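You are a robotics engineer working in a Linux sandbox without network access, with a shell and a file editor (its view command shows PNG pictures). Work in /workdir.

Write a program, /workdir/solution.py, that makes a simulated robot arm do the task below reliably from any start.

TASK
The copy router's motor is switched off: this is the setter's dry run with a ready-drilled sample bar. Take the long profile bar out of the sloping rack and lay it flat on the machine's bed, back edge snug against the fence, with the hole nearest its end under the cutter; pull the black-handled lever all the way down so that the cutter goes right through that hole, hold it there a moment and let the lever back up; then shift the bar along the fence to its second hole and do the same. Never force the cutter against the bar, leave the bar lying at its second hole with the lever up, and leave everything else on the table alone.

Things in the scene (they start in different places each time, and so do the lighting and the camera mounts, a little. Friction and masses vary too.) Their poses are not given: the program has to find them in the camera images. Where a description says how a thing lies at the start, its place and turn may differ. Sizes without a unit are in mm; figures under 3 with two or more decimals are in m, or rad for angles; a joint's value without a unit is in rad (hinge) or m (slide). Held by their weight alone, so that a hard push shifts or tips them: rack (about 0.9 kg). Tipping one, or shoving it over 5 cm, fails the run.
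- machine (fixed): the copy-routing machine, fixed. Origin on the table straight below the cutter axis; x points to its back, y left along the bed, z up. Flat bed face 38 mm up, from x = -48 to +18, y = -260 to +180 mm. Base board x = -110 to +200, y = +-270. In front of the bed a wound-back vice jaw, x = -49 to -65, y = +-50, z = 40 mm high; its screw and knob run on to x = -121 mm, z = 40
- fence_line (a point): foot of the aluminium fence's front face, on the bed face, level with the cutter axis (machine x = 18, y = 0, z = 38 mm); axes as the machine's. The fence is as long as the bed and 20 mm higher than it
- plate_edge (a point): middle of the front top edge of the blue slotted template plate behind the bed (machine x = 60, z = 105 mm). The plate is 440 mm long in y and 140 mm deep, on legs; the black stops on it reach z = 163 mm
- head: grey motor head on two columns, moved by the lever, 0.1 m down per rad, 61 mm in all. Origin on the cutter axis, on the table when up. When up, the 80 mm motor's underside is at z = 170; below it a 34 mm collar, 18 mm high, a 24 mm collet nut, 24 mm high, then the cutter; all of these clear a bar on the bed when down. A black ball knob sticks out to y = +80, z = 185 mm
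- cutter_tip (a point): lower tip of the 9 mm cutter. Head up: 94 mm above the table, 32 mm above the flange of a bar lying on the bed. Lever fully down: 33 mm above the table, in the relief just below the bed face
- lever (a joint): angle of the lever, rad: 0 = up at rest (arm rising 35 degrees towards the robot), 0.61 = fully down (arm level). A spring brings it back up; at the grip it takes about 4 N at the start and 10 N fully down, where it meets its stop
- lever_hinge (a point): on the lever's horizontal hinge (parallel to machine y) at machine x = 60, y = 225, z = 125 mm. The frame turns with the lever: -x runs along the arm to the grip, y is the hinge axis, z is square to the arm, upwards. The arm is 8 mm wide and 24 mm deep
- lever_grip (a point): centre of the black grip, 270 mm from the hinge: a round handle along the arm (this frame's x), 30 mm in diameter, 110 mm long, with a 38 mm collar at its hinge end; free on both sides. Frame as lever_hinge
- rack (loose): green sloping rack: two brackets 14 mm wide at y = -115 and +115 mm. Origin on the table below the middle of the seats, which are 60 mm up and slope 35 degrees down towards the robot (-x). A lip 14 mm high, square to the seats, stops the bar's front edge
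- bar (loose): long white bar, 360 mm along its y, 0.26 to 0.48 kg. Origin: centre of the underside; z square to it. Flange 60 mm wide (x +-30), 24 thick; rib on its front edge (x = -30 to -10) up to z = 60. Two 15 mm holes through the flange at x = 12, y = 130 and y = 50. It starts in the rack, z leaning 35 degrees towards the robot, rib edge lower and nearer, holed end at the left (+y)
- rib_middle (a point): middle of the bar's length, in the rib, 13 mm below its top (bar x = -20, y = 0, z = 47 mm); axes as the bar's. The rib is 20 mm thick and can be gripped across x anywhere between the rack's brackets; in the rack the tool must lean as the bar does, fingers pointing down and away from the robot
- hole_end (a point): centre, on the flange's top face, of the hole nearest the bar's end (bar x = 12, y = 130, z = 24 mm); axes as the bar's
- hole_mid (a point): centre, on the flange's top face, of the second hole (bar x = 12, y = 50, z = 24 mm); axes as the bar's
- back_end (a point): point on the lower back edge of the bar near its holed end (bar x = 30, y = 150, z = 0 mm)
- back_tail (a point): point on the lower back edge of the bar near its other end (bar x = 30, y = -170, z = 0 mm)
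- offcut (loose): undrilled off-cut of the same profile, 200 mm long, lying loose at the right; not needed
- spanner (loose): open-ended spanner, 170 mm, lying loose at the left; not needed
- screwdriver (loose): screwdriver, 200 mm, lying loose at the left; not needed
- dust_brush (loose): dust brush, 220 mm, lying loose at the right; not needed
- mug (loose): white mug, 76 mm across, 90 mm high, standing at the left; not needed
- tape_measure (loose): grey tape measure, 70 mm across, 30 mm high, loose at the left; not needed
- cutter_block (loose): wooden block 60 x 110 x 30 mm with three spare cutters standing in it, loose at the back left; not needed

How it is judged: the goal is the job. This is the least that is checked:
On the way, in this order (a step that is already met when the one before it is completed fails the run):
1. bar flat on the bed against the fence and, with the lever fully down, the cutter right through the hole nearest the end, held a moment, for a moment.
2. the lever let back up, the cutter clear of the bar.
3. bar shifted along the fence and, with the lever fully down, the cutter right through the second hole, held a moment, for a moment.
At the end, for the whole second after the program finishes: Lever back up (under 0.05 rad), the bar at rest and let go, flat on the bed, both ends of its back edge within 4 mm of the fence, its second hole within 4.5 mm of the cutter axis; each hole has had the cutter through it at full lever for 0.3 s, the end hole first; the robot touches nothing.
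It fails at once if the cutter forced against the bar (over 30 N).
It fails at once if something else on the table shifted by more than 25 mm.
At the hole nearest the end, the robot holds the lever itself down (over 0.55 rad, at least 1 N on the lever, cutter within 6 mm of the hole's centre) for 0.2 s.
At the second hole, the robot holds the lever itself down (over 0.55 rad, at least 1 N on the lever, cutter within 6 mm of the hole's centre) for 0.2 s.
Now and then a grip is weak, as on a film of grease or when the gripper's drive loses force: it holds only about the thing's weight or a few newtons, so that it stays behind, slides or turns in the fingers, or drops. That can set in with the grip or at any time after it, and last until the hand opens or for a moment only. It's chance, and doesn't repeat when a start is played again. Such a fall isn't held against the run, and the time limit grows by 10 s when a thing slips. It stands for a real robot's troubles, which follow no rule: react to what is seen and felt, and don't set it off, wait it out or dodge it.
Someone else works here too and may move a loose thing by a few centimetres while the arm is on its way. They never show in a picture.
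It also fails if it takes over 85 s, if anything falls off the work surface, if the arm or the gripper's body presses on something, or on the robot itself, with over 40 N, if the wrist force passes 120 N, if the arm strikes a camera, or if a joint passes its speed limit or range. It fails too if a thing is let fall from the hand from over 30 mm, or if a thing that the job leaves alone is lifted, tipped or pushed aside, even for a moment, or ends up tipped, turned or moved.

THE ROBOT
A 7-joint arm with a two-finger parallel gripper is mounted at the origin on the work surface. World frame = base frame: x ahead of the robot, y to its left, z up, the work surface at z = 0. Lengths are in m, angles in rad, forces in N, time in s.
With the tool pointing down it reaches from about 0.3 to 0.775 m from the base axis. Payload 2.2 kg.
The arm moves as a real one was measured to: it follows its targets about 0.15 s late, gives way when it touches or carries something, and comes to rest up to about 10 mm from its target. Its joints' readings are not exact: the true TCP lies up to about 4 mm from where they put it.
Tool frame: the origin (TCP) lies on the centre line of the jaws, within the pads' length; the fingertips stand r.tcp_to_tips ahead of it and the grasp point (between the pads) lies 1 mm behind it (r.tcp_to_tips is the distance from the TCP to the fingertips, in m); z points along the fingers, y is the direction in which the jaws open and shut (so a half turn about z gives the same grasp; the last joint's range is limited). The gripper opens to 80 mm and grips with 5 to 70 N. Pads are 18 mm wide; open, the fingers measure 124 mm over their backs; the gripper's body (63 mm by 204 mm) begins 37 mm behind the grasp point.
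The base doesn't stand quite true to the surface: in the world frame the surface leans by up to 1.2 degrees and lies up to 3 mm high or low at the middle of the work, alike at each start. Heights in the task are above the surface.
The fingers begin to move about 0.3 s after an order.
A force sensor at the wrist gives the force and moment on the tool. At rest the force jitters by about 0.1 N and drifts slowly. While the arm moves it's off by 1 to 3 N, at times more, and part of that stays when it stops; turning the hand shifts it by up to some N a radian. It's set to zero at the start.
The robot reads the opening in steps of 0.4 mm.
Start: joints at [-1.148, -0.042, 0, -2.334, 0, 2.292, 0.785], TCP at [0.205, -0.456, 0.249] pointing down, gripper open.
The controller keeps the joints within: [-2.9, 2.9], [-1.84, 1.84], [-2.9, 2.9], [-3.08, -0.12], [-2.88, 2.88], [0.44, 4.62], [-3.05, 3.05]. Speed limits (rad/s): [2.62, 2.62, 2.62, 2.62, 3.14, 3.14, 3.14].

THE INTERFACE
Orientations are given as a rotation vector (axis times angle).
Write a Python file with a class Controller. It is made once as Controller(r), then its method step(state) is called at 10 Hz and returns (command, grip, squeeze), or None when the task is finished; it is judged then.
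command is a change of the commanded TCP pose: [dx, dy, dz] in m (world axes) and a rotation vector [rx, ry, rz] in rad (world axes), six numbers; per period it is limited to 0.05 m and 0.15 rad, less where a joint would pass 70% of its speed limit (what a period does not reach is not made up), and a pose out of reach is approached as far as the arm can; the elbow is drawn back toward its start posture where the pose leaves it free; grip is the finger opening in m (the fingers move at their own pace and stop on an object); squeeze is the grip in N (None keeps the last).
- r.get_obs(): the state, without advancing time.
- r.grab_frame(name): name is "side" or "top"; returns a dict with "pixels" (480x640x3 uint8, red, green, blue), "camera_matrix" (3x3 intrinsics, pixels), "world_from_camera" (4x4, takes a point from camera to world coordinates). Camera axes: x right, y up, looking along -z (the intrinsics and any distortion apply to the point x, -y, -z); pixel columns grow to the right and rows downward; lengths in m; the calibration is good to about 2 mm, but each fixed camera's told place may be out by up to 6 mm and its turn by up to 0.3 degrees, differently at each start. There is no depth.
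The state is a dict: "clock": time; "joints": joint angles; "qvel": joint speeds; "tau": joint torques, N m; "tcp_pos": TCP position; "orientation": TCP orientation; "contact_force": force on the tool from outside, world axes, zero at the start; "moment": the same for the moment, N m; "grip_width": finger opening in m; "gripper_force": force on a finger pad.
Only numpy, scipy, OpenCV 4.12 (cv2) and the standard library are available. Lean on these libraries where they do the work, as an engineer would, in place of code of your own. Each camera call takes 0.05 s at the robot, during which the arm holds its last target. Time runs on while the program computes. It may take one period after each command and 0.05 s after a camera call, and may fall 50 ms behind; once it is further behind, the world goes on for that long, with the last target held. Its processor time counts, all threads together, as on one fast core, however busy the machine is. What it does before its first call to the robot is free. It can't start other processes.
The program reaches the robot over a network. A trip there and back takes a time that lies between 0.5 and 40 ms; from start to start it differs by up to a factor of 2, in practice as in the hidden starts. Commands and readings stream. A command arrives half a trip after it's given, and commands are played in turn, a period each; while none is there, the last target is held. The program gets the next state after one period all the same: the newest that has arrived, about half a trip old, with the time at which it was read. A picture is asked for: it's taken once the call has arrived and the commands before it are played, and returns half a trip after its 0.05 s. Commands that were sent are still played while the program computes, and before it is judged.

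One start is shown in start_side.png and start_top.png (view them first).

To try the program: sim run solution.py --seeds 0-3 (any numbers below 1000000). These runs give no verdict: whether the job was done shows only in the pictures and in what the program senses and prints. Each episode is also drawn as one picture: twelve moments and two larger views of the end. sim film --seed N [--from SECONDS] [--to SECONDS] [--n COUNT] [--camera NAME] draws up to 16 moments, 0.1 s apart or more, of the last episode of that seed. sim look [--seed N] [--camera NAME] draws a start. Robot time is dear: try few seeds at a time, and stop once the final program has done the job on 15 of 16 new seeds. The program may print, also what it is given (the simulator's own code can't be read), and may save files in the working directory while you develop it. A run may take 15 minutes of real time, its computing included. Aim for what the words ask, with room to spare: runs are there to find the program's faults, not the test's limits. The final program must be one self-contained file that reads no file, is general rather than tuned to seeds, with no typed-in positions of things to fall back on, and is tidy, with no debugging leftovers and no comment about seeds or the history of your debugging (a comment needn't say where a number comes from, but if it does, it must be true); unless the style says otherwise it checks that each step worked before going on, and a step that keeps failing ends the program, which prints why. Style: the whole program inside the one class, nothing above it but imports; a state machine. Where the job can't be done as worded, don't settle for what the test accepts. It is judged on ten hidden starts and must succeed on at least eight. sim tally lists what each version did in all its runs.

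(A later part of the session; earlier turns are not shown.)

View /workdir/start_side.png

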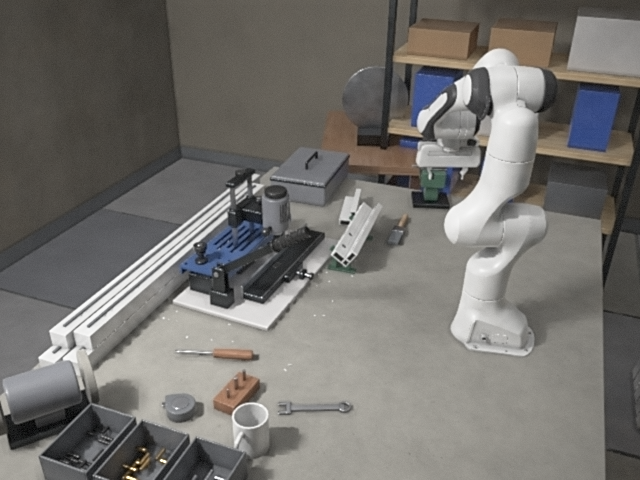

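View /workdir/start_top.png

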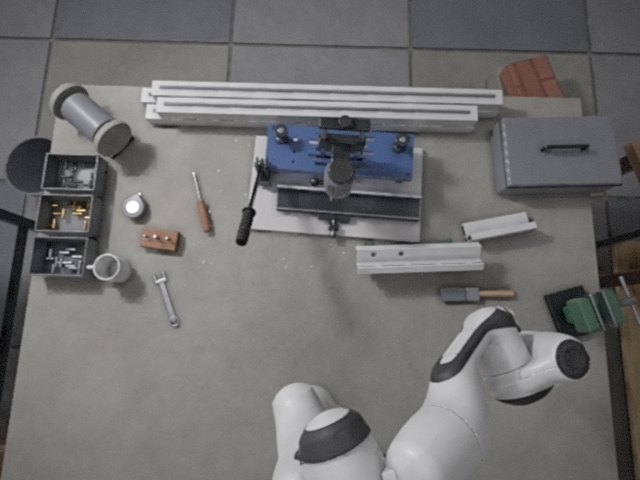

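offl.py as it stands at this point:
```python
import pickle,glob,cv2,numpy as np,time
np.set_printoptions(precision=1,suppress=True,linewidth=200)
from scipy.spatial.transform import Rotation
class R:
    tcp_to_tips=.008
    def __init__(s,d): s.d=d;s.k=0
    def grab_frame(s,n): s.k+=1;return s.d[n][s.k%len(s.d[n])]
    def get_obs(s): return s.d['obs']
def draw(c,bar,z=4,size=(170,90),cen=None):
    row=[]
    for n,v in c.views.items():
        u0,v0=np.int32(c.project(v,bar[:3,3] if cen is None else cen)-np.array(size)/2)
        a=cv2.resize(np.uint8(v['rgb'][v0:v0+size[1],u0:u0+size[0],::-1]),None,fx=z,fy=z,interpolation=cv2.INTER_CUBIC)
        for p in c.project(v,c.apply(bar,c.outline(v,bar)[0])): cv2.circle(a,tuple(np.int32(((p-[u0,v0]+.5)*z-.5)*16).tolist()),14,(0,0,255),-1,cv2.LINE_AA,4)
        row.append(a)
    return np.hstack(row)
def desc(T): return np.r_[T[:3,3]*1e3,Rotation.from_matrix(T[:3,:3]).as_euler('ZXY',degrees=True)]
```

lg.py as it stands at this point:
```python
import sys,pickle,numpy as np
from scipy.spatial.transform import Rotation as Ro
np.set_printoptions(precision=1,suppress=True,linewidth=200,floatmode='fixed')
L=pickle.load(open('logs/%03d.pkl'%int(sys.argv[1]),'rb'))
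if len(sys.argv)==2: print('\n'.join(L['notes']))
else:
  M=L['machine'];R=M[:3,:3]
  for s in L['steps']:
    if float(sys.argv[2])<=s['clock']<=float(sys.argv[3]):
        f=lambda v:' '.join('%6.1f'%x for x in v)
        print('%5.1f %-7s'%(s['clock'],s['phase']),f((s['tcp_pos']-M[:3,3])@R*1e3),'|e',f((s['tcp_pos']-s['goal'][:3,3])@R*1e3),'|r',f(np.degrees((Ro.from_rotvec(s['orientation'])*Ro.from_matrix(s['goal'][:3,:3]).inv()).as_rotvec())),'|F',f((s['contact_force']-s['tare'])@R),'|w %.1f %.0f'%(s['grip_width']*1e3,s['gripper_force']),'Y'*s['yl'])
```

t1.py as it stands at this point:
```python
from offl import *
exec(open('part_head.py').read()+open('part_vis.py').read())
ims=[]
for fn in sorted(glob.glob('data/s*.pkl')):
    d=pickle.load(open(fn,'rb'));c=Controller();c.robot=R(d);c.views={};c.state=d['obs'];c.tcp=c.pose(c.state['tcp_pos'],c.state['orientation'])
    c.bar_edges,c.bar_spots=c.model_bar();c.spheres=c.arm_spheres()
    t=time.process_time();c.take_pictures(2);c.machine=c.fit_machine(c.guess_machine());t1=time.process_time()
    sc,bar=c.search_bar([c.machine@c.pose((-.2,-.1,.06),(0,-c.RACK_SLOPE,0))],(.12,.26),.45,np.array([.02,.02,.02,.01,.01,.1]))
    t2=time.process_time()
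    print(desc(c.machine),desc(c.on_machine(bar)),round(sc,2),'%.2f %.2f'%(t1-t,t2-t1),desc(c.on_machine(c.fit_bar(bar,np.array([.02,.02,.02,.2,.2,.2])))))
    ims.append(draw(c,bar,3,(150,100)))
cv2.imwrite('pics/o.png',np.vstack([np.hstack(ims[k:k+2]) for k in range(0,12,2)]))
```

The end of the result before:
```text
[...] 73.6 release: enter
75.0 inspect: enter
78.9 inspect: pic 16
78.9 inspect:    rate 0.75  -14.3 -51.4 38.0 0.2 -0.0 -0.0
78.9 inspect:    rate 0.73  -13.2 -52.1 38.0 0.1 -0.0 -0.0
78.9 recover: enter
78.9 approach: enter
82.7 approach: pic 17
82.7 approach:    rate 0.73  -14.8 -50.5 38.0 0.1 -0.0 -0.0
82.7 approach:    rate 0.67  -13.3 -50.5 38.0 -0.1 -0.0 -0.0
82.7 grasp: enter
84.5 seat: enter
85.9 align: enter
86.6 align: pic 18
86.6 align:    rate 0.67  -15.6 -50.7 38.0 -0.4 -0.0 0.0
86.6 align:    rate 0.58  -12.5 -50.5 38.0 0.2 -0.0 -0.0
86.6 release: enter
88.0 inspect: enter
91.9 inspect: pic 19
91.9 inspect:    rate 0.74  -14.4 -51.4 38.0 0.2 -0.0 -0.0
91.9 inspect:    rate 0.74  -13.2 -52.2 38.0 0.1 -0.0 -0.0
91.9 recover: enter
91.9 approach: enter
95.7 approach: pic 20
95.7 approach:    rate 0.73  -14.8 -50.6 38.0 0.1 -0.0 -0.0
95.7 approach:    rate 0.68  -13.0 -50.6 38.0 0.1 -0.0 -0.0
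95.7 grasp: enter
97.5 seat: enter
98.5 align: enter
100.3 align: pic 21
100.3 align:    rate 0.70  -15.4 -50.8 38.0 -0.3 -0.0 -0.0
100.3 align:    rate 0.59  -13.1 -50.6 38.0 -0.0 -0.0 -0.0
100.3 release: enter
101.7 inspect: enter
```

```bash
cd /workdir; cat >> offl.py <<'E'
def load(k):
    ns={};exec(open('solution.py').read(),ns);C=ns['Controller']
    L=pickle.load(open('logs/%03d.pkl'%k,'rb'))
    def at(i):
        p=L['pics'][i]
        d={n:[dict(pixels=p['rgb'][n],camera_matrix=v['K'],world_from_camera=v['pose'])] for n,v in L['views'].items()};d['obs']=p['state']
        c=C(R(d));c.machine=L['machine'];c.take_pictures();c.bar=p['bar'];c.in_hand=p['in_hand'];c.hole=p['hole'];return c
    return L,at
E
cat > t2.py <<'E'
from offl import *
L,at=load(0);ims=[]
for i in (1,2,3,4,6,7):
    c=at(i)
    b=c.tcp@c.in_hand if i==2 else L['pics'][i+1]['bar']
    if i==2:b=c.fit_bar(b,c.FREE)
    ims.append(draw(c,b,5,(180,120)))
cv2.imwrite('pics/o.png',np.vstack(ims[:3]));cv2.imwrite('pics/o2.png',np.vstack(ims[3:]))
E
python3 t2.py; python3 lg.py 0 0 36
```

View /workdir/pics/o.png

View /workdir/pics/o2.png

View /workdir/pics/film_14_0.png

```text
  0.0 survey  -413.3 -480.2  249.7 |e    0.0    0.0    0.0 |r   -0.0   -0.0    0.0 |F    0.0    0.0    0.0 |w 80.5 0 
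  0.1 approach -413.3 -480.2  249.7 |e   -1.8   -5.7   -0.0 |r   -0.1    0.6    0.4 |F   -0.1   -0.1    0.1 |w 80.5 0 
  0.8 approach -413.3 -480.2  249.7 |e   -7.2  -22.6    0.1 |r   -0.5    2.3    1.4 |F   -0.2   -0.3    0.1 |w 55.9 0 
  0.9 approach -413.3 -479.2  248.8 |e  -16.0  -48.8   -0.4 |r   -1.1    5.1    3.2 |F   -0.7   -0.9    0.0 |w 55.9 0 
  1.0 approach -409.5 -471.4  245.5 |e  -24.3  -77.2   -2.5 |r   -1.1    8.2    5.3 |F    0.2   -1.4   -0.2 |w 55.9 0 
  1.1 approach -399.8 -451.5  242.1 |e  -29.4 -100.5   -3.2 |r   -0.7   10.9    7.3 |F   -1.7   -0.7   -0.1 |w 55.9 0 
  1.2 approach -384.9 -420.2  240.6 |e  -30.6 -113.5   -0.2 |r   -0.3   12.5    8.9 |F    1.3   -0.6   -1.3 |w 55.9 0 
  1.3 approach -367.1 -378.9  239.6 |e  -28.1 -111.5    4.7 |r    0.0   12.7    9.6 |F   -2.4   -1.3   -0.4 |w 55.9 0 
  1.4 approach -349.1 -331.7  237.3 |e  -24.7  -98.4    9.8 |r    0.3   12.0    9.7 |F   -0.4    0.0   -1.4 |w 55.9 0 
  1.5 approach -333.7 -285.5  232.7 |e  -23.4  -81.0   14.2 |r    0.2   10.8    9.2 |F    1.7    3.0    0.1 |w 55.9 0 
  1.6 approach -321.8 -245.7  226.6 |e  -25.0  -64.6   18.6 |r   -0.1    9.3    8.3 |F   -0.5    2.8    1.8 |w 55.9 0 
  1.7 approach -311.5 -213.3  219.8 |e  -27.7  -50.0   23.8 |r   -0.1    7.4    6.7 |F    0.8    3.1    0.4 |w 55.9 0 
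  1.8 approach -301.2 -186.5  214.0 |e  -29.9  -35.5   31.4 |r    0.2    5.2    4.9 |F    0.0    1.3   -0.7 |w 55.9 0 
  1.9 approach -292.4 -165.6  209.1 |e  -31.9  -20.4   39.6 |r    0.5    2.8    3.5 |F    2.1    1.0    2.0 |w 55.9 0 
  2.0 approach -286.6 -151.8  201.2 |e  -34.3   -8.2   44.3 |r    0.9    0.9    2.4 |F    0.2    0.6    1.4 |w 55.9 0 
  2.1 approach -279.5 -144.0  191.3 |e  -32.4   -1.0   53.5 |r    1.3   -0.4    1.7 |F   -0.7    0.3    2.2 |w 55.9 0 
  2.2 approach -270.5 -141.1  179.1 |e  -26.3    1.8   54.3 |r    1.6   -0.9    1.4 |F   -0.7   -1.2    2.0 |w 55.9 0 
  2.3 approach -262.9 -139.8  163.1 |e  -19.7    3.0   42.4 |r    1.6   -0.9    1.2 |F    0.3    1.6    3.0 |w 55.9 0 
  2.4 approach -258.5 -140.0  144.7 |e  -15.2    2.8   24.0 |r    1.3   -0.2    1.0 |F    0.9    0.6    0.1 |w 55.9 0 
  2.5 approach -255.1 -142.4  130.2 |e  -11.9    0.4    9.4 |r    1.1    0.6    0.9 |F   -0.2   -0.5   -0.6 |w 55.9 0 
  2.6 approach -251.3 -144.8  123.1 |e   -8.1   -2.0    2.4 |r    0.9    0.8    0.7 |F    0.7   -0.5   -0.2 |w 55.9 0 
  2.7 approach -247.2 -146.2  121.8 |e   -4.0   -3.4    1.1 |r    0.6    0.5    0.5 |F    0.9    0.8   -0.1 |w 55.9 0 
  2.8 approach -244.1 -146.8  122.5 |e   -0.9   -4.0    1.8 |r    0.3   -0.1    0.2 |F    1.0   -0.1    0.7 |w 55.9 0 
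  2.9 approach -242.3 -146.8  123.0 |e    0.9   -4.0    2.3 |r    0.1   -0.5   -0.1 |F    1.1   -0.1    0.7 |w 55.9 0 
  3.0 approach -241.5 -145.8  122.8 |e    1.7   -3.0    2.1 |r   -0.1   -0.7   -0.2 |F    0.3   -1.0    1.4 |w 55.9 0 
  3.1 approach -241.3 -144.4  122.2 |e    1.9   -1.6    1.5 |r   -0.1   -0.7   -0.2 |F    1.0   -0.2    0.6 |w 55.9 0 
  3.2 grasp   -241.4 -143.1  121.4 |e    1.0   -0.4    1.9 |r   -0.1   -0.6   -0.1 |F   -0.2    0.1    0.3 |w 55.9 0 
  3.4 grasp   -241.6 -142.1  120.4 |e   -1.7    0.3    4.5 |r   -0.1   -0.5    0.1 |F   -0.2    0.5    0.2 |w 55.9 0 
  3.5 grasp   -241.7 -142.2  120.1 |e   -5.9   -0.2   10.2 |r   -0.1   -0.5    0.1 |F   -0.5    0.6    0.0 |w 55.9 0 
  3.6 grasp   -241.2 -142.3  119.1 |e   -9.9   -0.8   15.5 |r   -0.1   -0.4    0.0 |F   -0.7    0.3   -0.2 |w 55.9 0 
  3.7 grasp   -239.4 -141.7  116.3 |e  -12.5   -0.7   19.2 |r   -0.0   -0.2   -0.1 |F   -0.8    0.3    0.3 |w 55.9 0 
  3.8 grasp   -236.5 -141.0  111.2 |e  -14.1   -0.4   20.6 |r   -0.0    0.1   -0.2 |F    0.6    0.7    0.3 |w 55.9 0 
  3.9 grasp   -232.9 -140.6  104.4 |e  -14.6   -0.5   19.7 |r   -0.1    0.5   -0.3 |F    0.0    0.6   -0.7 |w 55.9 0 
  4.0 grasp   -228.4 -140.3   96.7 |e  -12.6   -0.5   15.7 |r   -0.2    0.9   -0.3 |F   -0.8    1.4    0.6 |w 55.9 0 
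  4.1 grasp   -223.5 -140.1   88.9 |e   -8.5   -0.3    9.1 |r   -0.1    1.0   -0.3 |F    0.4   -0.3    0.1 |w 55.9 0 
  4.2 grasp   -219.4 -140.3   82.0 |e   -4.4   -0.6    2.1 |r   -0.1    1.1   -0.2 |F    0.4   -0.1    0.4 |w 55.9 0 
  4.3 grasp   -216.5 -140.9   77.3 |e   -1.5   -1.2   -2.6 |r   -0.2    1.2   -0.2 |F    0.1    0.6   -0.4 |w 55.9 0 
  4.4 grasp   -214.9 -141.4   77.0 |e    0.1   -1.6   -2.9 |r   -0.4    1.0   -0.2 |F   -1.1    0.8    0.2 |w 55.9 0 
  4.5 grasp   -213.7 -141.6   77.6 |e    1.3   -1.9   -2.3 |r   -0.5    0.8   -0.1 |F   -0.4    0.6   -0.3 |w 55.9 0 Y
  4.6 grasp   -212.5 -141.8   78.2 |e    2.5   -2.1   -1.7 |r   -0.5    0.5    0.0 |F   -0.3    0.2   -0.1 |w 49.9 0 Y
  4.7 grasp   -211.9 -142.1   78.6 |e    3.1   -2.3   -1.2 |r   -0.7    0.3    0.1 |F   -0.4    0.4    0.0 |w 40.4 0 Y
  4.8 grasp   -211.8 -141.9   78.9 |e    3.2   -2.1   -0.9 |r   -0.8    0.3    0.2 |F   -0.2    0.5   -0.2 |w 30.2 0 Y
  4.9 grasp   -210.5 -141.4   79.8 |e    4.5   -1.6   -0.1 |r   -0.9    0.1    0.3 |F    2.9    1.1    4.1 |w 20.4 2 Y
  5.0 grasp   -210.4 -141.1   80.0 |e    4.6   -1.4    0.2 |r   -1.0    0.0    0.3 |F    2.1   -0.2   -1.9 |w 19.7 60 Y
  5.1 carry   -210.5 -140.7   80.1 |e    0.0    0.0   -2.3 |r    0.0   -0.0    0.0 |F    1.4   -0.0   -2.1 |w 19.7 60 
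  5.2 carry   -210.6 -140.1   80.2 |e   -0.1    0.6   -9.4 |r   -0.0    0.0   -0.0 |F    1.8   -0.3   -2.0 |w 19.7 60 
  5.3 carry   -210.6 -139.7   80.3 |e   -0.1    1.0  -19.5 |r   -0.0    0.1   -0.1 |F    0.9    0.1   -3.0 |w 19.7 60 
  5.4 carry   -210.5 -139.6   80.6 |e   -0.5    1.1  -26.7 |r   -0.0   -0.3   -0.1 |F   -0.5    0.7   -4.6 |w 19.7 60 
  5.5 carry   -209.7 -139.7   83.0 |e   -1.7    0.6  -32.6 |r    0.0   -2.8    0.1 |F   -1.1   -0.1   -4.4 |w 19.7 60 
  5.6 carry   -208.3 -140.8   90.1 |e   -4.4   -1.1  -33.7 |r   -0.1   -7.2    0.5 |F   -0.8    1.5   -4.5 |w 19.7 60 
  5.7 carry   -207.0 -143.0  100.6 |e   -8.8   -3.9  -30.0 |r   -0.1  -11.9    1.1 |F   -0.1   -1.1   -3.3 |w 19.7 60 
  5.8 carry   -205.3 -143.2  110.9 |e  -14.2   -4.9  -25.0 |r    0.2  -16.0    1.8 |F    0.0   -0.6   -2.8 |w 19.7 60 
  5.9 carry   -203.5 -141.8  117.0 |e  -20.7   -4.3  -22.4 |r    0.6  -19.0    2.6 |F    0.3    0.6   -2.7 |w 19.7 60 
  6.0 carry   -201.6 -142.3  119.3 |e  -27.8   -5.5  -21.8 |r    1.0  -20.3    3.3 |F   -0.5    1.3   -3.5 |w 19.7 60 
  6.1 carry   -198.3 -144.3  120.3 |e  -35.8   -8.2  -20.8 |r    1.3  -20.1    3.8 |F   -0.9    0.7   -4.3 |w 19.7 60 
  6.2 carry   -193.0 -146.4  122.2 |e  -47.2  -11.4  -17.7 |r    1.0  -19.7    4.3 |F   -1.0   -1.3   -3.8 |w 19.7 60 
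  6.3 carry   -184.8 -147.6  125.6 |e  -57.4  -13.7  -12.3 |r    0.5  -19.3    4.5 |F   -0.9   -1.5   -3.2 |w 19.7 60 
  6.4 carry   -175.3 -144.2  129.1 |e  -63.8  -11.3   -6.5 |r    0.7  -18.5    4.5 |F   -1.9    0.6   -5.1 |w 19.7 60 
  6.5 carry   -163.1 -139.5  131.9 |e  -63.4   -7.3   -1.5 |r    1.1  -17.6    4.1 |F   -2.0   -0.5   -4.5 |w 19.7 60 
  6.6 carry   -148.6 -137.0  132.0 |e  -56.2   -5.2    0.1 |r    1.2  -16.8    3.5 |F    0.0    1.2   -3.6 |w 19.7 60 
  6.7 carry   -135.1 -136.8  128.6 |e  -45.1   -5.1   -2.8 |r    1.1  -16.1    2.9 |F    1.6   -0.4   -2.9 |w 19.7 60 
  6.8 carry   -124.7 -137.4  123.4 |e  -34.7   -5.7   -7.9 |r    0.8  -15.5    2.4 |F    0.9   -0.4   -4.8 |w 19.7 60 
  6.9 carry   -117.4 -136.9  119.2 |e  -27.4   -5.3  -12.1 |r    0.7  -14.6    2.1 |F   -1.5    0.2   -4.3 |w 19.7 60 
  7.0 carry   -110.8 -135.3  118.9 |e  -20.8   -3.6  -12.5 |r    1.0  -12.3    1.9 |F   -0.9   -0.0   -5.0 |w 19.7 60 
  7.1 carry   -102.6 -132.9  123.9 |e  -12.6   -1.3   -7.5 |r    1.3   -9.0    1.5 |F   -0.5    1.0   -4.0 |w 19.7 60 
  7.2 carry    -94.8 -130.7  130.6 |e   -4.8    1.0   -0.8 |r    1.3   -5.5    0.9 |F    0.2    1.3   -4.3 |w 19.7 60 
  7.3 carry    -89.5 -129.7  134.7 |e    0.5    1.9    3.4 |r    1.1   -2.4    0.3 |F    1.2    1.1   -3.7 |w 19.7 60 
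  7.4 carry    -86.8 -130.4  134.9 |e    3.2    1.3    3.5 |r    0.6    0.1   -0.2 |F   -0.2    0.7   -4.0 |w 19.7 60 
  7.5 carry    -86.0 -131.4  132.3 |e    4.0    0.3    0.9 |r    0.0    1.6   -0.5 |F    0.6    0.4   -4.8 |w 19.7 60 
  7.6 carry    -86.2 -132.6  129.1 |e    3.8   -0.9   -2.3 |r   -0.5    2.4   -0.6 |F    0.3    0.5   -5.3 |w 19.7 60 
  7.7 carry    -87.0 -134.0  127.4 |e    3.0   -2.3   -4.0 |r   -0.8    2.7   -0.6 |F   -0.1    0.7   -5.5 |w 19.7 60 
  7.8 carry    -87.4 -135.0  127.0 |e    2.6   -3.4   -4.4 |r   -0.9    2.8   -0.5 |F    0.1    0.8   -5.1 |w 19.7 60 
  7.9 carry    -87.7 -135.3  126.2 |e    2.3   -3.6   -5.2 |r   -0.7    2.8   -0.6 |F    0.2    1.1   -4.3 |w 19.7 60 
  8.0 carry    -87.5 -134.9  125.7 |e    2.2   -3.3   -3.7 |r   -0.4    2.7   -0.6 |F    0.1   -0.7   -0.3 |w 19.7 60 
  8.2 carry    -87.5 -133.4  127.3 |e    1.2   -1.8    3.5 |r   -0.0    1.7   -0.7 |F   -0.3   -0.2    0.2 |w 19.7 60 
  8.3 carry    -88.0 -132.8  128.0 |e   -1.9   -1.2   12.9 |r    0.1    1.3   -0.7 |F    0.1   -0.4    0.4 |w 19.7 60 
  8.4 carry    -88.7 -131.8  126.4 |e   -7.0   -0.4   20.1 |r    0.1    0.8   -0.7 |F    0.1   -0.5    0.7 |w 19.7 60 
  8.5 carry    -90.1 -130.5  122.7 |e  -13.6    0.8   23.3 |r    0.2    0.3   -0.6 |F   -0.7    0.3   -0.1 |w 19.7 60 
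  8.6 carry    -90.5 -129.1  117.9 |e  -20.1    2.0   23.4 |r    0.2   -0.0   -0.6 |F   -0.4   -1.3   -0.2 |w 19.7 60 
  8.7 carry    -88.8 -128.5  111.4 |e  -26.9    2.6   20.8 |r    0.2   -0.3   -0.5 |F   -0.3   -0.5    1.1 |w 19.7 60 
  8.8 carry    -84.8 -128.2  104.6 |e  -31.3    3.0   16.4 |r    0.1   -0.5   -0.4 |F   -0.7    0.1   -1.5 |w 19.7 60 
  8.9 carry    -77.0 -128.3   99.5 |e  -28.9    2.9   12.1 |r    0.1   -0.6   -0.2 |F   -1.0   -0.2    0.4 |w 19.7 60 
  9.0 carry    -66.3 -128.8   95.8 |e  -20.1    2.4    8.6 |r   -0.0   -1.0   -0.0 |F    0.1   -0.4    0.6 |w 19.7 60 
  9.1 seat     -56.0 -129.6   92.7 |e   -9.8    1.5    5.4 |r   -0.1   -1.4    0.1 |F    0.1   -0.9    0.3 |w 19.7 60 Y
  9.2 seat     -48.9 -130.6   89.8 |e   -2.8    0.6    2.5 |r   -0.3   -1.6    0.4 |F    0.4   -1.2   -0.7 |w 19.7 60 Y
  9.3 seat     -45.2 -131.6   87.3 |e    1.0   -0.4    0.1 |r   -0.3   -1.7    0.5 |F    0.6   -0.4   -0.5 |w 19.7 60 Y
  9.4 seat     -43.9 -132.3   85.5 |e    2.3   -1.1   -1.7 |r   -0.3   -1.7    0.6 |F    0.3   -0.4    0.1 |w 19.7 60 Y
  9.5 seat     -43.9 -132.4   84.1 |e    2.3   -1.2   -3.1 |r   -0.2   -1.6    0.8 |F   -0.0   -0.4   -0.3 |w 19.7 60 Y
  9.6 seat     -44.4 -132.2   82.8 |e    1.8   -1.0   -4.4 |r   -0.2   -1.4    0.9 |F    0.7   -0.4    0.3 |w 19.7 60 Y
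  9.7 seat     -44.8 -131.7   81.6 |e    1.4   -0.5   -5.7 |r   -0.1   -1.3    1.0 |F   -0.3   -0.5   -0.2 |w 19.7 60 Y
  9.8 seat     -45.3 -131.3   80.2 |e    0.8   -0.1   -7.1 |r   -0.1   -1.2    1.0 |F    0.3   -0.2   -0.3 |w 19.7 60 Y
  9.9 seat     -45.9 -131.0   78.7 |e    0.2    0.2   -8.5 |r   -0.0   -1.0    1.0 |F   -0.1    0.0   -0.3 |w 19.7 60 Y
 10.0 seat     -46.2 -130.9   77.8 |e   -0.1    0.3   -9.4 |r    0.0   -1.0    1.0 |F   -0.3   -0.0    3.5 |w 19.7 60 Y
 10.1 seat     -46.2 -130.9   77.8 |e    0.0    0.2   -9.4 |r    0.0   -0.9    1.0 |F   -0.5   -0.1    5.4 |w 19.7 60 Y
 10.2 seat     -46.1 -131.0   77.8 |e    0.1    0.2   -9.5 |r    0.0   -0.9    1.0 |F   -1.1    0.1    5.8 |w 19.7 60 Y
 10.3 seat     -45.9 -131.0   77.8 |e    0.2    0.1   -9.4 |r    0.0   -0.9    1.0 |F   -1.0   -0.3    5.2 |w 19.7 60 Y
 10.4 seat     -45.7 -131.1   77.9 |e    0.5    0.1   -9.4 |r    0.0   -1.0    1.0 |F   -0.6   -0.3    2.9 |w 19.7 60 Y
 10.5 seat     -45.1 -131.1   77.9 |e    1.1    0.1   -9.3 |r    0.0   -1.0    1.0 |F   -0.6   -0.3    2.3 |w 19.7 60 Y
 10.6 seat     -43.4 -131.1   77.9 |e    2.7    0.1   -9.3 |r   -0.0   -1.1    1.0 |F   -0.3   -0.7    3.0 |w 19.7 60 Y
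 10.7 seat     -41.2 -131.1   77.7 |e    5.0    0.1   -9.5 |r   -0.1   -1.2    1.0 |F    0.1   -0.5    2.4 |w 19.7 60 Y
 10.8 seat     -39.1 -131.1   76.7 |e    7.1    0.1  -10.5 |r   -0.1   -1.3    1.0 |F   -0.3   -1.0    3.1 |w 19.7 60 Y
 10.9 seat     -36.8 -131.1   76.8 |e    9.3    0.0  -10.5 |r   -0.1   -1.4    0.9 |F   -2.0   -0.1    5.3 |w 19.7 60 Y
 11.0 seat     -35.8 -131.1   76.8 |e   10.4    0.0  -10.5 |r   -0.1   -1.5    0.7 |F   -5.2   -0.2    7.8 |w 19.7 60 Y
 11.1 seat     -35.7 -131.1   76.8 |e   10.5    0.0  -10.5 |r   -0.1   -1.4    0.6 |F   -5.8   -0.0    6.0 |w 19.7 60 Y
 11.2 seat     -35.6 -131.1   76.8 |e   10.6    0.0  -10.4 |r   -0.1   -1.2    0.6 |F   -7.0    0.5    5.1 |w 19.7 60 Y
 11.3 seat     -35.4 -131.1   76.8 |e   10.8    0.1  -10.5 |r   -0.0   -1.0    0.6 |F   -8.0   -0.0    5.8 |w 19.7 60 Y
 11.4 align    -35.2 -131.1   76.8 |e   10.9    0.2  -10.5 |r   -0.0   -0.8    0.6 |F   -8.6   -0.2    5.9 |w 19.7 60 Y
 11.5 align    -35.2 -131.1   76.8 |e   11.0    0.3  -10.5 |r    0.0   -0.7    0.6 |F   -9.2    0.4    6.0 |w 19.7 60 Y
 11.6 align    -35.2 -131.2   76.7 |e   10.9    0.3  -10.5 |r    0.0   -0.6    0.6 |F   -9.4    0.7    6.9 |w 19.7 60 Y
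 11.7 align    -35.2 -131.2   76.7 |e   10.9    0.3  -10.6 |r    0.0   -0.6    0.6 |F   -9.8    1.0    8.3 |w 19.7 60 Y
 11.8 align    -35.3 -131.2   76.6 |e   10.9    0.3  -10.6 |r    0.1   -0.6    0.6 |F   -9.8    1.0    9.3 |w 19.7 60 Y
 11.9 align    -35.3 -131.2   76.6 |e   10.9    0.3  -10.6 |r    0.0   -0.6    0.6 |F   -9.5    1.0    9.1 |w 19.7 60 Y
 12.0 release  -35.3 -131.2   76.7 |e   10.9    0.2  -10.6 |r    0.0   -0.6    0.6 |F   -8.7    1.0    7.4 |w 19.7 60 Y
 12.2 release  -35.3 -131.2   76.7 |e   10.9    0.2  -10.5 |r    0.0   -0.6    0.6 |F   -8.1    1.1    6.0 |w 19.7 60 Y
 12.3 release  -35.3 -131.2   76.7 |e   10.9    0.2  -10.5 |r    0.0   -0.6    0.6 |F   -7.3    0.7    4.8 |w 19.7 60 Y
 12.4 release  -35.2 -131.2   76.7 |e   10.9    0.2  -10.5 |r    0.0   -0.6    0.6 |F   -6.1    0.7    3.2 |w 19.7 60 Y
 12.5 release  -35.3 -131.2   76.7 |e   10.9    0.2  -10.5 |r    0.0   -0.6    0.6 |F   -4.9    0.2    2.4 |w 19.7 60 Y
 12.6 release  -35.3 -131.2   76.7 |e   10.9    0.3  -10.5 |r    0.0   -0.6    0.6 |F   -3.8    0.0    1.9 |w 19.7 60 Y
 12.7 release  -34.4 -131.0   78.3 |e   11.8    0.4   -9.0 |r   -0.0   -0.7    0.7 |F    0.1   -0.3    4.2 |w 25.7 0 Y
 12.8 release  -33.2 -130.8   81.1 |e   13.0    0.7   -6.1 |r   -0.1   -1.0    0.8 |F    0.0   -0.1    4.1 |w 35.5 0 Y
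 12.9 release  -32.6 -130.8   82.5 |e    0.1   -0.0   -3.3 |r   -0.0   -0.0    0.0 |F    0.1   -0.4    4.1 |w 45.4 0 
 13.0 release  -32.5 -130.8   82.8 |e    0.3   -0.1  -12.9 |r   -0.0   -0.0    0.0 |F    0.1   -0.6    3.8 |w 55.2 0 
 13.1 release  -32.1 -130.9   83.7 |e    1.0   -0.1  -23.8 |r   -0.0   -0.1    0.1 |F   -0.2   -0.3    3.8 |w 63.9 0 
 13.2 release  -30.1 -131.2   88.8 |e    3.3   -0.5  -30.6 |r   -0.1   -0.6    0.1 |F   -0.5   -0.6    3.1 |w 65.8 0 
 13.3 release  -27.4 -131.5   99.1 |e    6.1   -0.7  -30.2 |r   -0.2   -1.2    0.1 |F    1.1   -0.9    3.3 |w 66.2 0 
 13.4 release  -26.3 -131.5  112.6 |e    7.3   -0.8  -19.9 |r   -0.2   -1.3    0.1 |F    0.6    0.8    5.1 |w 66.2 0 
< truncated lines 127-222 >
...227.4  120.6 |e    1.6   -0.9    2.5 |r    2.7   -0.3    3.8 |F   -2.9   -1.2   29.3 |w 29.5 62 Y
 23.3 pull    -210.1  227.4  120.6 |e    1.7   -0.9   -6.0 |r    2.7   -2.2    3.8 |F   -2.2   -1.1   30.1 |w 29.5 62 Y
 23.4 pull    -210.1  227.4  120.7 |e    1.2   -0.9  -19.9 |r    2.7   -5.2    3.7 |F   -1.1   -0.6   28.0 |w 29.5 62 Y
 23.5 pull    -210.1  227.4  121.0 |e   -0.6   -0.9  -39.1 |r    2.5   -9.3    3.6 |F    1.8    1.9   19.5 |w 29.5 62 Y
 23.6 pull    -210.0  227.4  122.8 |e   -3.9   -0.9  -57.3 |r    2.2  -12.5    3.2 |F    6.8    3.8    6.7 |w 29.5 61 Y
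 23.7 pull    -210.0  227.4  129.2 |e   -8.7   -0.8  -70.5 |r    1.5  -13.7    2.9 |F    0.3    2.2    6.1 |w 29.5 60 Y
 23.8 pull    -209.5  227.5  144.1 |e  -14.4   -0.8  -74.9 |r    1.0  -13.8    2.6 |F    0.1    0.6    5.7 |w 29.5 60 Y
 23.9 pull    -207.3  227.6  165.4 |e  -20.0   -0.7  -72.2 |r    0.9  -13.9    2.3 |F   -0.4   -0.8    4.2 |w 29.5 60 Y
 24.0 pull    -203.0  227.7  188.3 |e  -24.5   -0.6  -66.9 |r    1.1  -14.3    1.8 |F    0.2    4.2    1.7 |w 29.5 59 Y
 24.1 pull    -196.8  227.9  210.5 |e  -25.3   -0.4  -56.8 |r    1.4  -13.9    1.3 |F    5.4    4.9    0.6 |w 29.5 59 Y
 24.2 pull    -190.1  228.0  228.6 |e  -23.1   -0.3  -45.8 |r    1.5  -12.0    0.9 |F    4.5    3.0    2.9 |w 29.5 59 Y
 24.3 pull    -184.5  228.1  241.6 |e  -19.0   -0.1  -35.2 |r    1.5   -8.8    0.7 |F   -0.0    1.1    6.1 |w 29.5 59 Y
 24.4 pull    -180.3  228.2  250.2 |e  -14.9   -0.1  -26.6 |r    1.6   -5.7    0.7 |F   -2.2   -0.9    7.5 |w 29.5 59 Y
 24.5 pull    -177.7  228.3  255.2 |e  -12.3   -0.0  -21.5 |r    1.6   -3.7    0.8 |F   -3.0   -1.9    8.2 |w 29.5 59 Y
 24.6 pull    -176.0  228.3  258.4 |e  -10.5    0.0  -18.3 |r    1.6   -2.8    0.9 |F   -1.5   -0.7    6.6 |w 29.5 59 Y
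 24.7 pull    -173.6  228.3  262.6 |e   -8.1    0.0  -14.2 |r    1.7   -2.7    0.9 |F   -1.7    0.0    3.9 |w 29.5 59 Y
 24.8 pull    -171.2  228.5  266.8 |e   -5.8    0.3  -10.0 |r    1.4   -2.6    0.4 |F    0.1    0.3   -0.4 |w 35.5 0 Y
 24.9 pull    -169.3  228.6  269.6 |e   -1.7    0.1   -2.8 |r   -0.0   -0.0   -0.0 |F   -0.1    0.4    0.0 |w 45.0 0 
 25.0 pull    -167.2  228.7  272.6 |e   -4.8    0.5   -8.2 |r   -0.1    0.1   -0.1 |F    0.6   -0.0   -0.3 |w 55.2 0 
 25.1 pull    -165.3  228.7  275.6 |e   -9.1    1.0  -15.2 |r   -0.0    0.1   -0.2 |F   -0.2   -0.1   -0.1 |w 63.9 0 
 25.2 pull    -162.5  228.7  280.5 |e  -12.6    1.3  -20.5 |r    0.0    0.1   -0.3 |F    0.9   -0.8   -0.1 |w 65.8 0 
 25.3 pull    -158.1  228.5  288.9 |e  -13.3    1.5  -20.4 |r    0.1    0.0   -0.3 |F   -0.7   -0.1    0.3 |w 66.2 0 
 25.4 pull    -152.6  228.0  299.5 |e   -9.6    1.1  -12.6 |r    0.3   -0.1   -0.4 |F   -0.2    0.2   -0.7 |w 66.2 0 
 25.5 approach -147.1  227.5  309.6 |e   -3.6    2.3   -3.8 |r    0.5   -0.1   -0.2 |F    0.0    0.0    0.0 |w 66.2 0 
 25.6 approach -143.2  227.2  315.4 |e    1.8    7.1   -1.6 |r    0.9    0.3    0.8 |F   -1.0    0.3    1.2 |w 66.2 0 
 25.7 approach -141.7  226.9  315.9 |e    6.0   15.5   -7.1 |r    1.4    0.9    2.4 |F   -1.5    1.1    0.7 |w 66.2 0 
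 25.8 approach -141.2  224.7  315.0 |e   10.2   25.5  -16.0 |r    1.8    1.6    4.5 |F   -1.8    1.0    0.2 |w 66.2 0 
 25.9 approach -139.4  220.0  316.1 |e   16.6   36.4  -24.3 |r    2.2    2.3    6.8 |F   -0.9    1.7   -0.6 |w 59.7 0 
 26.0 approach -138.3  210.7  321.3 |e   22.8   46.3  -29.2 |r    2.8    2.8    9.0 |F   -1.3    1.3   -0.7 |w 56.3 0 
 26.1 approach -140.3  195.9  331.9 |e   25.8   54.2  -28.3 |r    3.3    3.4   11.3 |F    0.9    0.9    0.7 |w 55.9 0 
 26.2 approach -145.6  176.6  346.0 |e   24.1   61.2  -21.5 |r    3.8    3.9   13.6 |F   -1.9    0.9    0.5 |w 55.9 0 
 26.3 approach -151.1  154.2  359.5 |e   18.8   67.3  -10.4 |r    4.1    3.8   15.5 |F   -0.8    1.3    0.6 |w 55.9 0 
 26.4 approach -155.5  128.5  369.6 |e   12.3   73.0    2.0 |r    4.1    3.1   17.0 |F    0.3    0.8    0.1 |w 55.9 0 
 26.5 approach -158.3   99.6  374.6 |e    7.2   79.2   13.2 |r    3.9    2.1   18.3 |F   -0.9    3.6   -0.5 |w 55.9 0 
 26.6 approach -158.7   68.0  373.8 |e    4.0   84.9   21.8 |r    3.6    1.1   19.4 |F   -2.7    3.5    1.8 |w 55.9 0 
 26.7 approach -157.3   33.4  367.4 |e    2.4   88.2   27.7 |r    3.0    0.1   20.2 |F   -1.9    0.9    0.5 |w 55.9 0 
 26.8 approach -155.2   -4.1  357.1 |e    1.2   87.9   32.0 |r    2.2   -0.9   20.9 |F   -3.5    1.0   -1.0 |w 55.9 0 
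 26.9 approach -153.2  -42.9  344.2 |e   -0.1   83.6   35.6 |r    1.3   -1.9   21.2 |F   -0.7    3.2   -0.4 |w 55.9 0 
 27.0 approach -151.6  -81.0  329.4 |e   -1.8   76.0   38.7 |r    0.1   -2.9   21.3 |F    0.6   -0.5   -0.4 |w 55.9 0 
 27.1 approach -150.4 -116.4  313.1 |e   -3.8   65.5   41.3 |r   -1.2   -4.0   21.0 |F    1.7    1.8   -1.2 |w 55.9 0 
 27.2 approach -150.8 -147.4  297.0 |e   -7.4   52.3   44.5 |r   -2.6   -5.2   20.5 |F    0.6    0.4   -0.6 |w 55.9 0 
 27.3 approach -150.7 -172.9  280.4 |e  -10.3   35.8   47.3 |r   -4.1   -6.3   19.6 |F    1.4    2.6   -1.3 |w 55.9 0 
 27.4 approach -149.2 -192.0  261.9 |e  -17.5   18.7   48.2 |r   -5.6   -7.3   18.3 |F   -0.3    0.6   -0.7 |w 55.9 0 
 27.5 approach -146.4 -203.7  242.0 |e  -34.1    7.7   48.4 |r   -6.9   -8.1   16.9 |F    2.0    1.5   -0.6 |w 55.9 0 
 27.6 approach -141.0 -208.2  222.6 |e  -50.9    3.1   47.8 |r   -8.2   -8.7   15.6 |F   -0.1    1.0    0.2 |w 55.9 0 
 27.7 approach -130.0 -207.5  205.0 |e  -60.1    3.3   46.4 |r   -9.2   -9.6   14.5 |F   -0.5    2.2   -1.9 |w 55.9 0 
 27.8 approach -113.0 -205.4  188.3 |e  -59.4    4.9   42.6 |r   -9.9  -10.3   13.5 |F    1.1    2.3   -0.4 |w 55.9 0 
 27.9 approach  -92.4 -204.7  171.9 |e  -50.2    5.0   35.5 |r  -10.5  -10.7   12.6 |F    2.4    0.2   -1.4 |w 55.9 0 
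 28.0 approach  -72.8 -205.3  155.8 |e  -37.2    4.1   25.0 |r  -10.9  -10.9   11.8 |F    3.1    2.4   -0.4 |w 55.9 0 
 28.1 approach  -56.9 -205.9  141.9 |e  -23.6    3.4   12.9 |r  -11.2  -11.0   11.1 |F    2.7    2.7   -1.3 |w 55.9 0 
 28.2 approach  -45.8 -206.4  132.4 |e  -12.5    2.8    3.5 |r  -11.5  -11.1   10.6 |F    1.6    2.2   -1.4 |w 55.9 0 
 28.3 approach  -39.3 -207.1  128.1 |e   -5.9    2.1   -0.9 |r  -11.7  -11.2   10.2 |F    1.7    2.0   -1.5 |w 55.9 0 
 28.4 approach  -35.4 -208.3  128.2 |e   -2.1    1.0   -0.8 |r  -11.6  -10.9    9.2 |F    0.6    1.5   -0.7 |w 55.9 0 
 28.5 approach  -34.5 -209.6  130.2 |e   -1.2   -0.3    1.3 |r   -9.9   -8.7    6.9 |F    1.0    1.1   -1.6 |w 55.9 0 
 28.6 approach  -33.9 -211.3  133.8 |e   -0.5   -2.0    4.8 |r   -7.3   -5.9    3.9 |F    2.1    1.3   -1.4 |w 55.9 0 
 28.7 approach  -33.6 -212.4  135.8 |e   -0.2   -3.2    6.8 |r   -4.6   -3.2    1.2 |F    1.6    1.5    0.1 |w 55.9 0 
 28.8 approach  -33.3 -212.4  134.5 |e    0.1   -3.2    5.5 |r   -2.1   -1.1   -0.9 |F    1.7   -0.3   -1.0 |w 55.9 0 
 28.9 approach  -32.6 -211.5  130.8 |e    0.8   -2.2    1.8 |r   -0.3    0.4   -2.1 |F    2.6    1.2   -0.7 |w 55.9 0 
 29.0 approach  -31.5 -210.2  126.8 |e    1.8   -0.9   -2.1 |r    0.8    1.3   -2.7 |F    2.5    2.4   -0.3 |w 55.9 0 
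 29.1 approach  -30.5 -209.0  124.3 |e    2.9    0.3   -4.7 |r    1.4    1.6   -2.8 |F    2.9    1.3   -1.0 |w 55.9 0 
 29.2 approach  -29.9 -207.9  123.9 |e    3.4    1.4   -5.1 |r    1.6    1.5   -2.7 |F    1.6    0.6   -1.0 |w 55.9 0 
 29.3 approach  -29.6 -207.0  123.9 |e    3.7    2.2   -5.1 |r    1.7    1.5   -2.6 |F    2.5    1.1   -0.3 |w 55.9 0 
 29.4 grasp    -29.6 -206.8  123.8 |e    3.7    2.4   -3.7 |r    1.8    1.4   -2.1 |F    0.4   -0.7    1.1 |w 55.9 0 
 29.6 grasp    -29.4 -207.8  125.1 |e    3.8    1.4    1.9 |r    1.9    1.3   -1.2 |F    0.0   -0.3    0.1 |w 55.9 0 
 29.7 grasp    -29.4 -207.9  125.6 |e    3.7    1.2    9.8 |r    1.9    1.2   -0.9 |F    0.4   -0.6    0.8 |w 55.9 0 
 29.8 grasp    -30.0 -208.2  124.3 |e    2.9    0.9   16.4 |r    1.7    1.0   -0.5 |F    0.7    0.2    1.4 |w 55.9 0 
 29.9 grasp    -32.0 -208.3  120.2 |e    0.7    0.8   20.2 |r    1.3    0.8   -0.2 |F    1.3   -0.1   -0.1 |w 55.9 0 
 30.0 grasp    -35.1 -207.9  114.7 |e   -2.5    1.1   22.5 |r    0.9    0.6    0.1 |F   -0.3   -0.7    0.7 |w 55.9 0 
 30.1 grasp    -37.7 -207.2  108.9 |e   -5.3    1.6   24.0 |r    0.6    0.4    0.3 |F   -0.5   -0.6    1.8 |w 55.9 0 
 30.2 grasp    -38.8 -206.9  102.0 |e   -6.5    2.0   21.6 |r    0.4    0.2    0.5 |F    0.5   -0.4    0.5 |w 55.9 0 
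 30.3 grasp    -38.8 -206.9   94.0 |e   -6.5    1.9   15.0 |r    0.2    0.1    0.6 |F    0.3   -0.8    0.6 |w 55.9 0 
 30.4 grasp    -38.7 -207.0   86.2 |e   -6.5    1.9    7.2 |r    0.1   -0.0    0.7 |F    0.6   -0.9   -0.5 |w 55.9 0 
 30.5 grasp    -38.3 -207.2   81.2 |e   -6.1    1.7    2.2 |r   -0.1   -0.1    0.7 |F    0.1   -0.9    0.3 |w 55.9 0 
 30.6 grasp    -36.7 -207.6   79.9 |e   -4.4    1.2    1.0 |r   -0.1   -0.2    0.7 |F   -0.4   -1.3   -0.0 |w 55.9 0 
 30.7 grasp    -34.2 -208.4   80.7 |e   -2.0    0.5    1.7 |r   -0.2   -0.5    0.8 |F   -0.3   -0.5    0.6 |w 55.9 0 Y
 30.8 grasp    -32.2 -209.0   81.2 |e    0.0   -0.1    2.2 |r   -0.3   -0.6    0.8 |F    0.5   -0.7    0.9 |w 49.9 0 Y
 30.9 grasp    -31.4 -209.3   80.6 |e    0.8   -0.5    1.6 |r   -0.3   -0.7    0.7 |F    0.3   -0.9    1.0 |w 40.4 0 Y
 31.0 grasp    -31.4 -209.5   79.5 |e    0.9   -0.6    0.5 |r   -0.3   -0.6    0.7 |F    0.3   -0.7    0.3 |w 30.2 0 Y
 31.1 grasp    -35.1 -209.6   78.8 |e   -2.8   -0.7   -0.1 |r   -0.0    0.1    0.7 |F  -16.6    2.2   11.7 |w 20.4 8 Y
 31.2 grasp    -35.7 -209.7   78.8 |e   -3.4   -0.9   -0.2 |r   -0.0    0.2    0.7 |F   -5.1   -0.1    4.2 |w 19.7 60 Y
 31.3 seat     -35.7 -209.7   78.8 |e   -3.4   -0.9   -0.2 |r   -0.0    0.2    0.7 |F   -5.3    0.1    4.1 |w 19.7 60 Y
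 31.4 seat     -35.7 -209.7   78.8 |e   -3.5   -0.9   -0.2 |r    0.0    0.2    0.7 |F   -5.3   -0.0    4.6 |w 19.7 60 Y
 31.5 seat     -35.7 -209.7   78.8 |e   -3.3   -0.9   -0.2 |r   -0.0    0.2    0.8 |F   -5.5   -0.2    5.0 |w 19.7 60 Y
 31.6 seat     -35.7 -209.7   78.8 |e   -3.3   -0.9   -0.2 |r   -0.0    0.2    0.8 |F   -6.0   -0.5    5.7 |w 19.7 60 Y
 31.7 seat     -35.6 -209.6   78.8 |e   -3.3   -0.8   -0.2 |r   -0.1    0.2    0.8 |F   -5.5   -1.2    4.5 |w 19.7 60 Y
 31.8 seat     -35.6 -209.6   78.9 |e   -3.2   -0.7   -0.1 |r   -0.1    0.2    0.7 |F   -4.9   -1.5    2.8 |w 19.7 60 Y
 31.9 seat     -35.5 -209.5   78.9 |e   -3.1   -0.7   -0.1 |r   -0.1    0.2    0.7 |F   -7.0   -1.6    2.9 |w 19.7 60 Y
 32.0 seat     -35.5 -209.5   78.9 |e   -3.1   -0.7   -0.1 |r   -0.2    0.3    0.7 |F   -8.9   -1.7    4.4 |w 19.7 60 Y
 32.1 align    -35.4 -209.5   78.9 |e   -3.0   -1.8   -0.1 |r   -0.2    0.3    0.7 |F  -10.1   -1.6    5.6 |w 19.7 60 Y
 32.2 align    -35.4 -209.5   78.9 |e   -3.0   -5.1   -0.1 |r   -0.2    0.3    0.7 |F  -10.7   -1.9    5.6 |w 19.7 60 Y
 32.3 align    -35.4 -209.4   78.9 |e   -3.0  -10.5   -0.1 |r   -0.2    0.3    0.7 |F  -11.0   -2.9    5.8 |w 19.7 60 Y
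 32.4 align    -35.4 -209.3   78.9 |e   -3.0  -18.1   -0.1 |r   -0.3    0.3    0.7 |F  -11.0   -5.0    6.2 |w 19.7 60 Y
 32.5 align    -35.4 -208.6   78.7 |e   -3.0  -26.0   -0.2 |r   -0.4    0.4    0.7 |F  -13.7   -6.7   11.0 |w 19.7 60 Y
 32.6 align    -35.4 -204.9   78.7 |e   -3.1  -30.8   -0.3 |r   -0.3    0.4    0.7 |F  -12.4   -7.2   10.1 |w 19.7 60 Y
 32.7 align    -35.4 -195.1   78.7 |e   -3.0  -29.7   -0.3 |r   -0.0    0.5    0.7 |F   -9.5   -5.7    8.7 |w 19.7 60 Y
 32.8 align    -35.4 -181.7   78.8 |e   -3.0  -24.9   -0.2 |r    0.2    0.7    0.7 |F   -6.9   -4.9    5.4 |w 19.7 60 Y
 32.9 align    -35.4 -168.3   78.8 |e   -3.0  -20.0   -0.2 |r    0.3    0.8    0.8 |F   -6.6   -3.2    3.3 |w 19.7 60 Y
 33.0 align    -35.4 -157.3   78.7 |e   -3.0  -16.8   -0.3 |r    0.3    0.8    0.7 |F   -5.6   -2.5    2.6 |w 19.7 60 Y
 33.1 align    -35.4 -148.9   78.5 |e   -3.0  -13.8   -0.4 |r    0.3    0.7    0.7 |F   -4.9   -2.0    2.6 |w 19.7 60 Y
 33.2 align    -35.4 -141.9   78.4 |e   -3.0  -10.1   -0.6 |r    0.2    0.7    0.7 |F   -3.6   -2.4    2.8 |w 19.7 60 Y
 33.3 align    -35.4 -136.1   78.3 |e   -3.0   -5.5   -0.7 |r    0.2    0.6    0.7 |F   -4.2   -2.9    3.3 |w 19.7 60 Y
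 33.4 align    -35.4 -132.4   78.2 |e   -3.0   -1.7   -0.8 |r    0.2    0.6    0.7 |F   -5.1   -2.8    3.9 |w 19.7 60 Y
 33.5 align    -35.4 -131.1   78.2 |e   -3.0   -0.4   -0.8 |r    0.1    0.6    0.7 |F   -5.2   -2.7    3.7 |w 19.7 60 Y
 33.6 align    -35.4 -131.1   78.2 |e   -3.0   -0.4   -0.8 |r    0.1    0.6    0.7 |F   -5.4   -1.9    3.6 |w 19.7 60 Y
 33.7 align    -35.4 -131.1   78.2 |e   -3.0   -0.4   -0.8 |r    0.1    0.6    0.7 |F   -5.2   -2.2    4.0 |w 19.7 60 Y
 33.8 release  -35.4 -131.1   78.2 |e   -3.0   -0.4   -0.8 |r    0.1    0.6    0.7 |F   -5.1   -2.3    3.9 |w 19.7 60 Y
 34.0 release  -35.4 -131.1   78.2 |e   -3.0   -0.4   -0.8 |r    0.1    0.6    0.7 |F   -5.4   -2.2    3.7 |w 19.7 60 Y
 34.1 release  -35.4 -131.1   78.2 |e   -3.0   -0.4   -0.8 |r    0.1    0.6    0.7 |F   -4.6   -2.4    3.1 |w 19.7 60 Y
 34.2 release  -35.4 -131.1   78.2 |e   -3.0   -0.4   -0.8 |r    0.1    0.5    0.7 |F   -3.7   -1.8    2.5 |w 19.7 60 Y
 34.3 release  -35.4 -131.1   78.2 |e   -3.0   -0.5   -0.8 |r    0.1    0.5    0.7 |F   -3.3   -1.3    2.0 |w 19.7 60 Y
 34.4 release  -35.5 -131.1   78.1 |e   -3.1   -0.5   -0.8 |r    0.1    0.4    0.7 |F   -3.3   -0.9    2.1 |w 19.7 60 Y
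 34.5 release  -34.5 -131.3   78.5 |e   -2.1   -0.6   -0.5 |r    0.0    0.2    0.7 |F   -0.1   -0.8    0.8 |w 25.7 0 Y
 34.6 release  -33.9 -131.4   78.7 |e   -1.5   -0.7   -0.2 |r    0.0    0.0    0.7 |F    0.2   -0.7    0.7 |w 35.5 0 Y
 34.7 release  -33.7 -131.4   78.8 |e    0.0   -0.0   -3.3 |r    0.0   -0.0    0.0 |F    0.3   -0.8    0.9 |w 45.4 0 
 34.8 release  -33.6 -131.4   78.9 |e    0.1   -0.0  -13.1 |r   -0.0   -0.0   -0.0 |F    0.5   -0.4    1.0 |w 55.2 0 
 34.9 release  -33.4 -131.5   79.2 |e    0.4   -0.1  -24.6 |r   -0.0   -0.1   -0.0 |F    0.2   -0.2   -0.1 |w 63.9 0 
 35.0 release  -31.6 -131.7   83.2 |e    2.2   -0.3  -32.4 |r   -0.1   -0.5   -0.0 |F    0.8   -0.8   -1.3 |w 65.8 0 
 35.1 release  -27.7 -132.3   93.4 |e    6.1   -0.9  -32.1 |r   -0.3   -1.4   -0.0 |F    1.8   -2.6    0.9 |w 66.2 0 
 35.2 release  -24.9 -132.6  106.9 |e    8.9   -1.2  -21.9 |r   -0.4   -2.0   -0.0 |F    0.9   -1.0    1.3 |w 66.2 0 
 35.3 inspect  -24.2 -132.6  120.0 |e   11.9   -1.1  -10.8 |r   -0.4   -2.1   -0.1 |F    0.0    0.0    0.0 |w 66.2 0 
 35.4 inspect  -25.0 -132.5  128.6 |e   18.4   -0.5   -8.2 |r   -0.5   -2.1   -0.4 |F    0.0   -0.8   -0.2 |w 66.2 0 
 35.5 inspect  -28.2 -132.0  130.8 |e   27.7    0.4  -15.9 |r   -0.5   -1.8   -0.9 |F    0.2   -0.2   -0.3 |w 66.2 0 
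 35.6 inspect  -34.1 -132.0  130.8 |e   39.1    1.0  -29.8 |r   -0.7   -1.4   -1.8 |F    0.7    0.7   -2.3 |w 66.2 0 
 35.7 inspect  -42.9 -133.0  134.8 |e   51.7    0.4  -43.0 |r   -0.9   -1.0   -3.2 |F    0.1    1.0   -2.4 |w 66.2 0 
 35.8 inspect  -55.3 -135.2  145.7 |e   61.8   -1.8  -51.9 |r   -1.4   -1.0   -4.6 |F    0.7    2.6   -2.7 |w 66.2 0 
 35.9 inspect  -72.6 -138.1  162.7 |e   62.7   -5.6  -56.3 |r   -2.0   -1.1   -6.2 |F   -0.5    0.8   -0.9 |w 66.2 0
```

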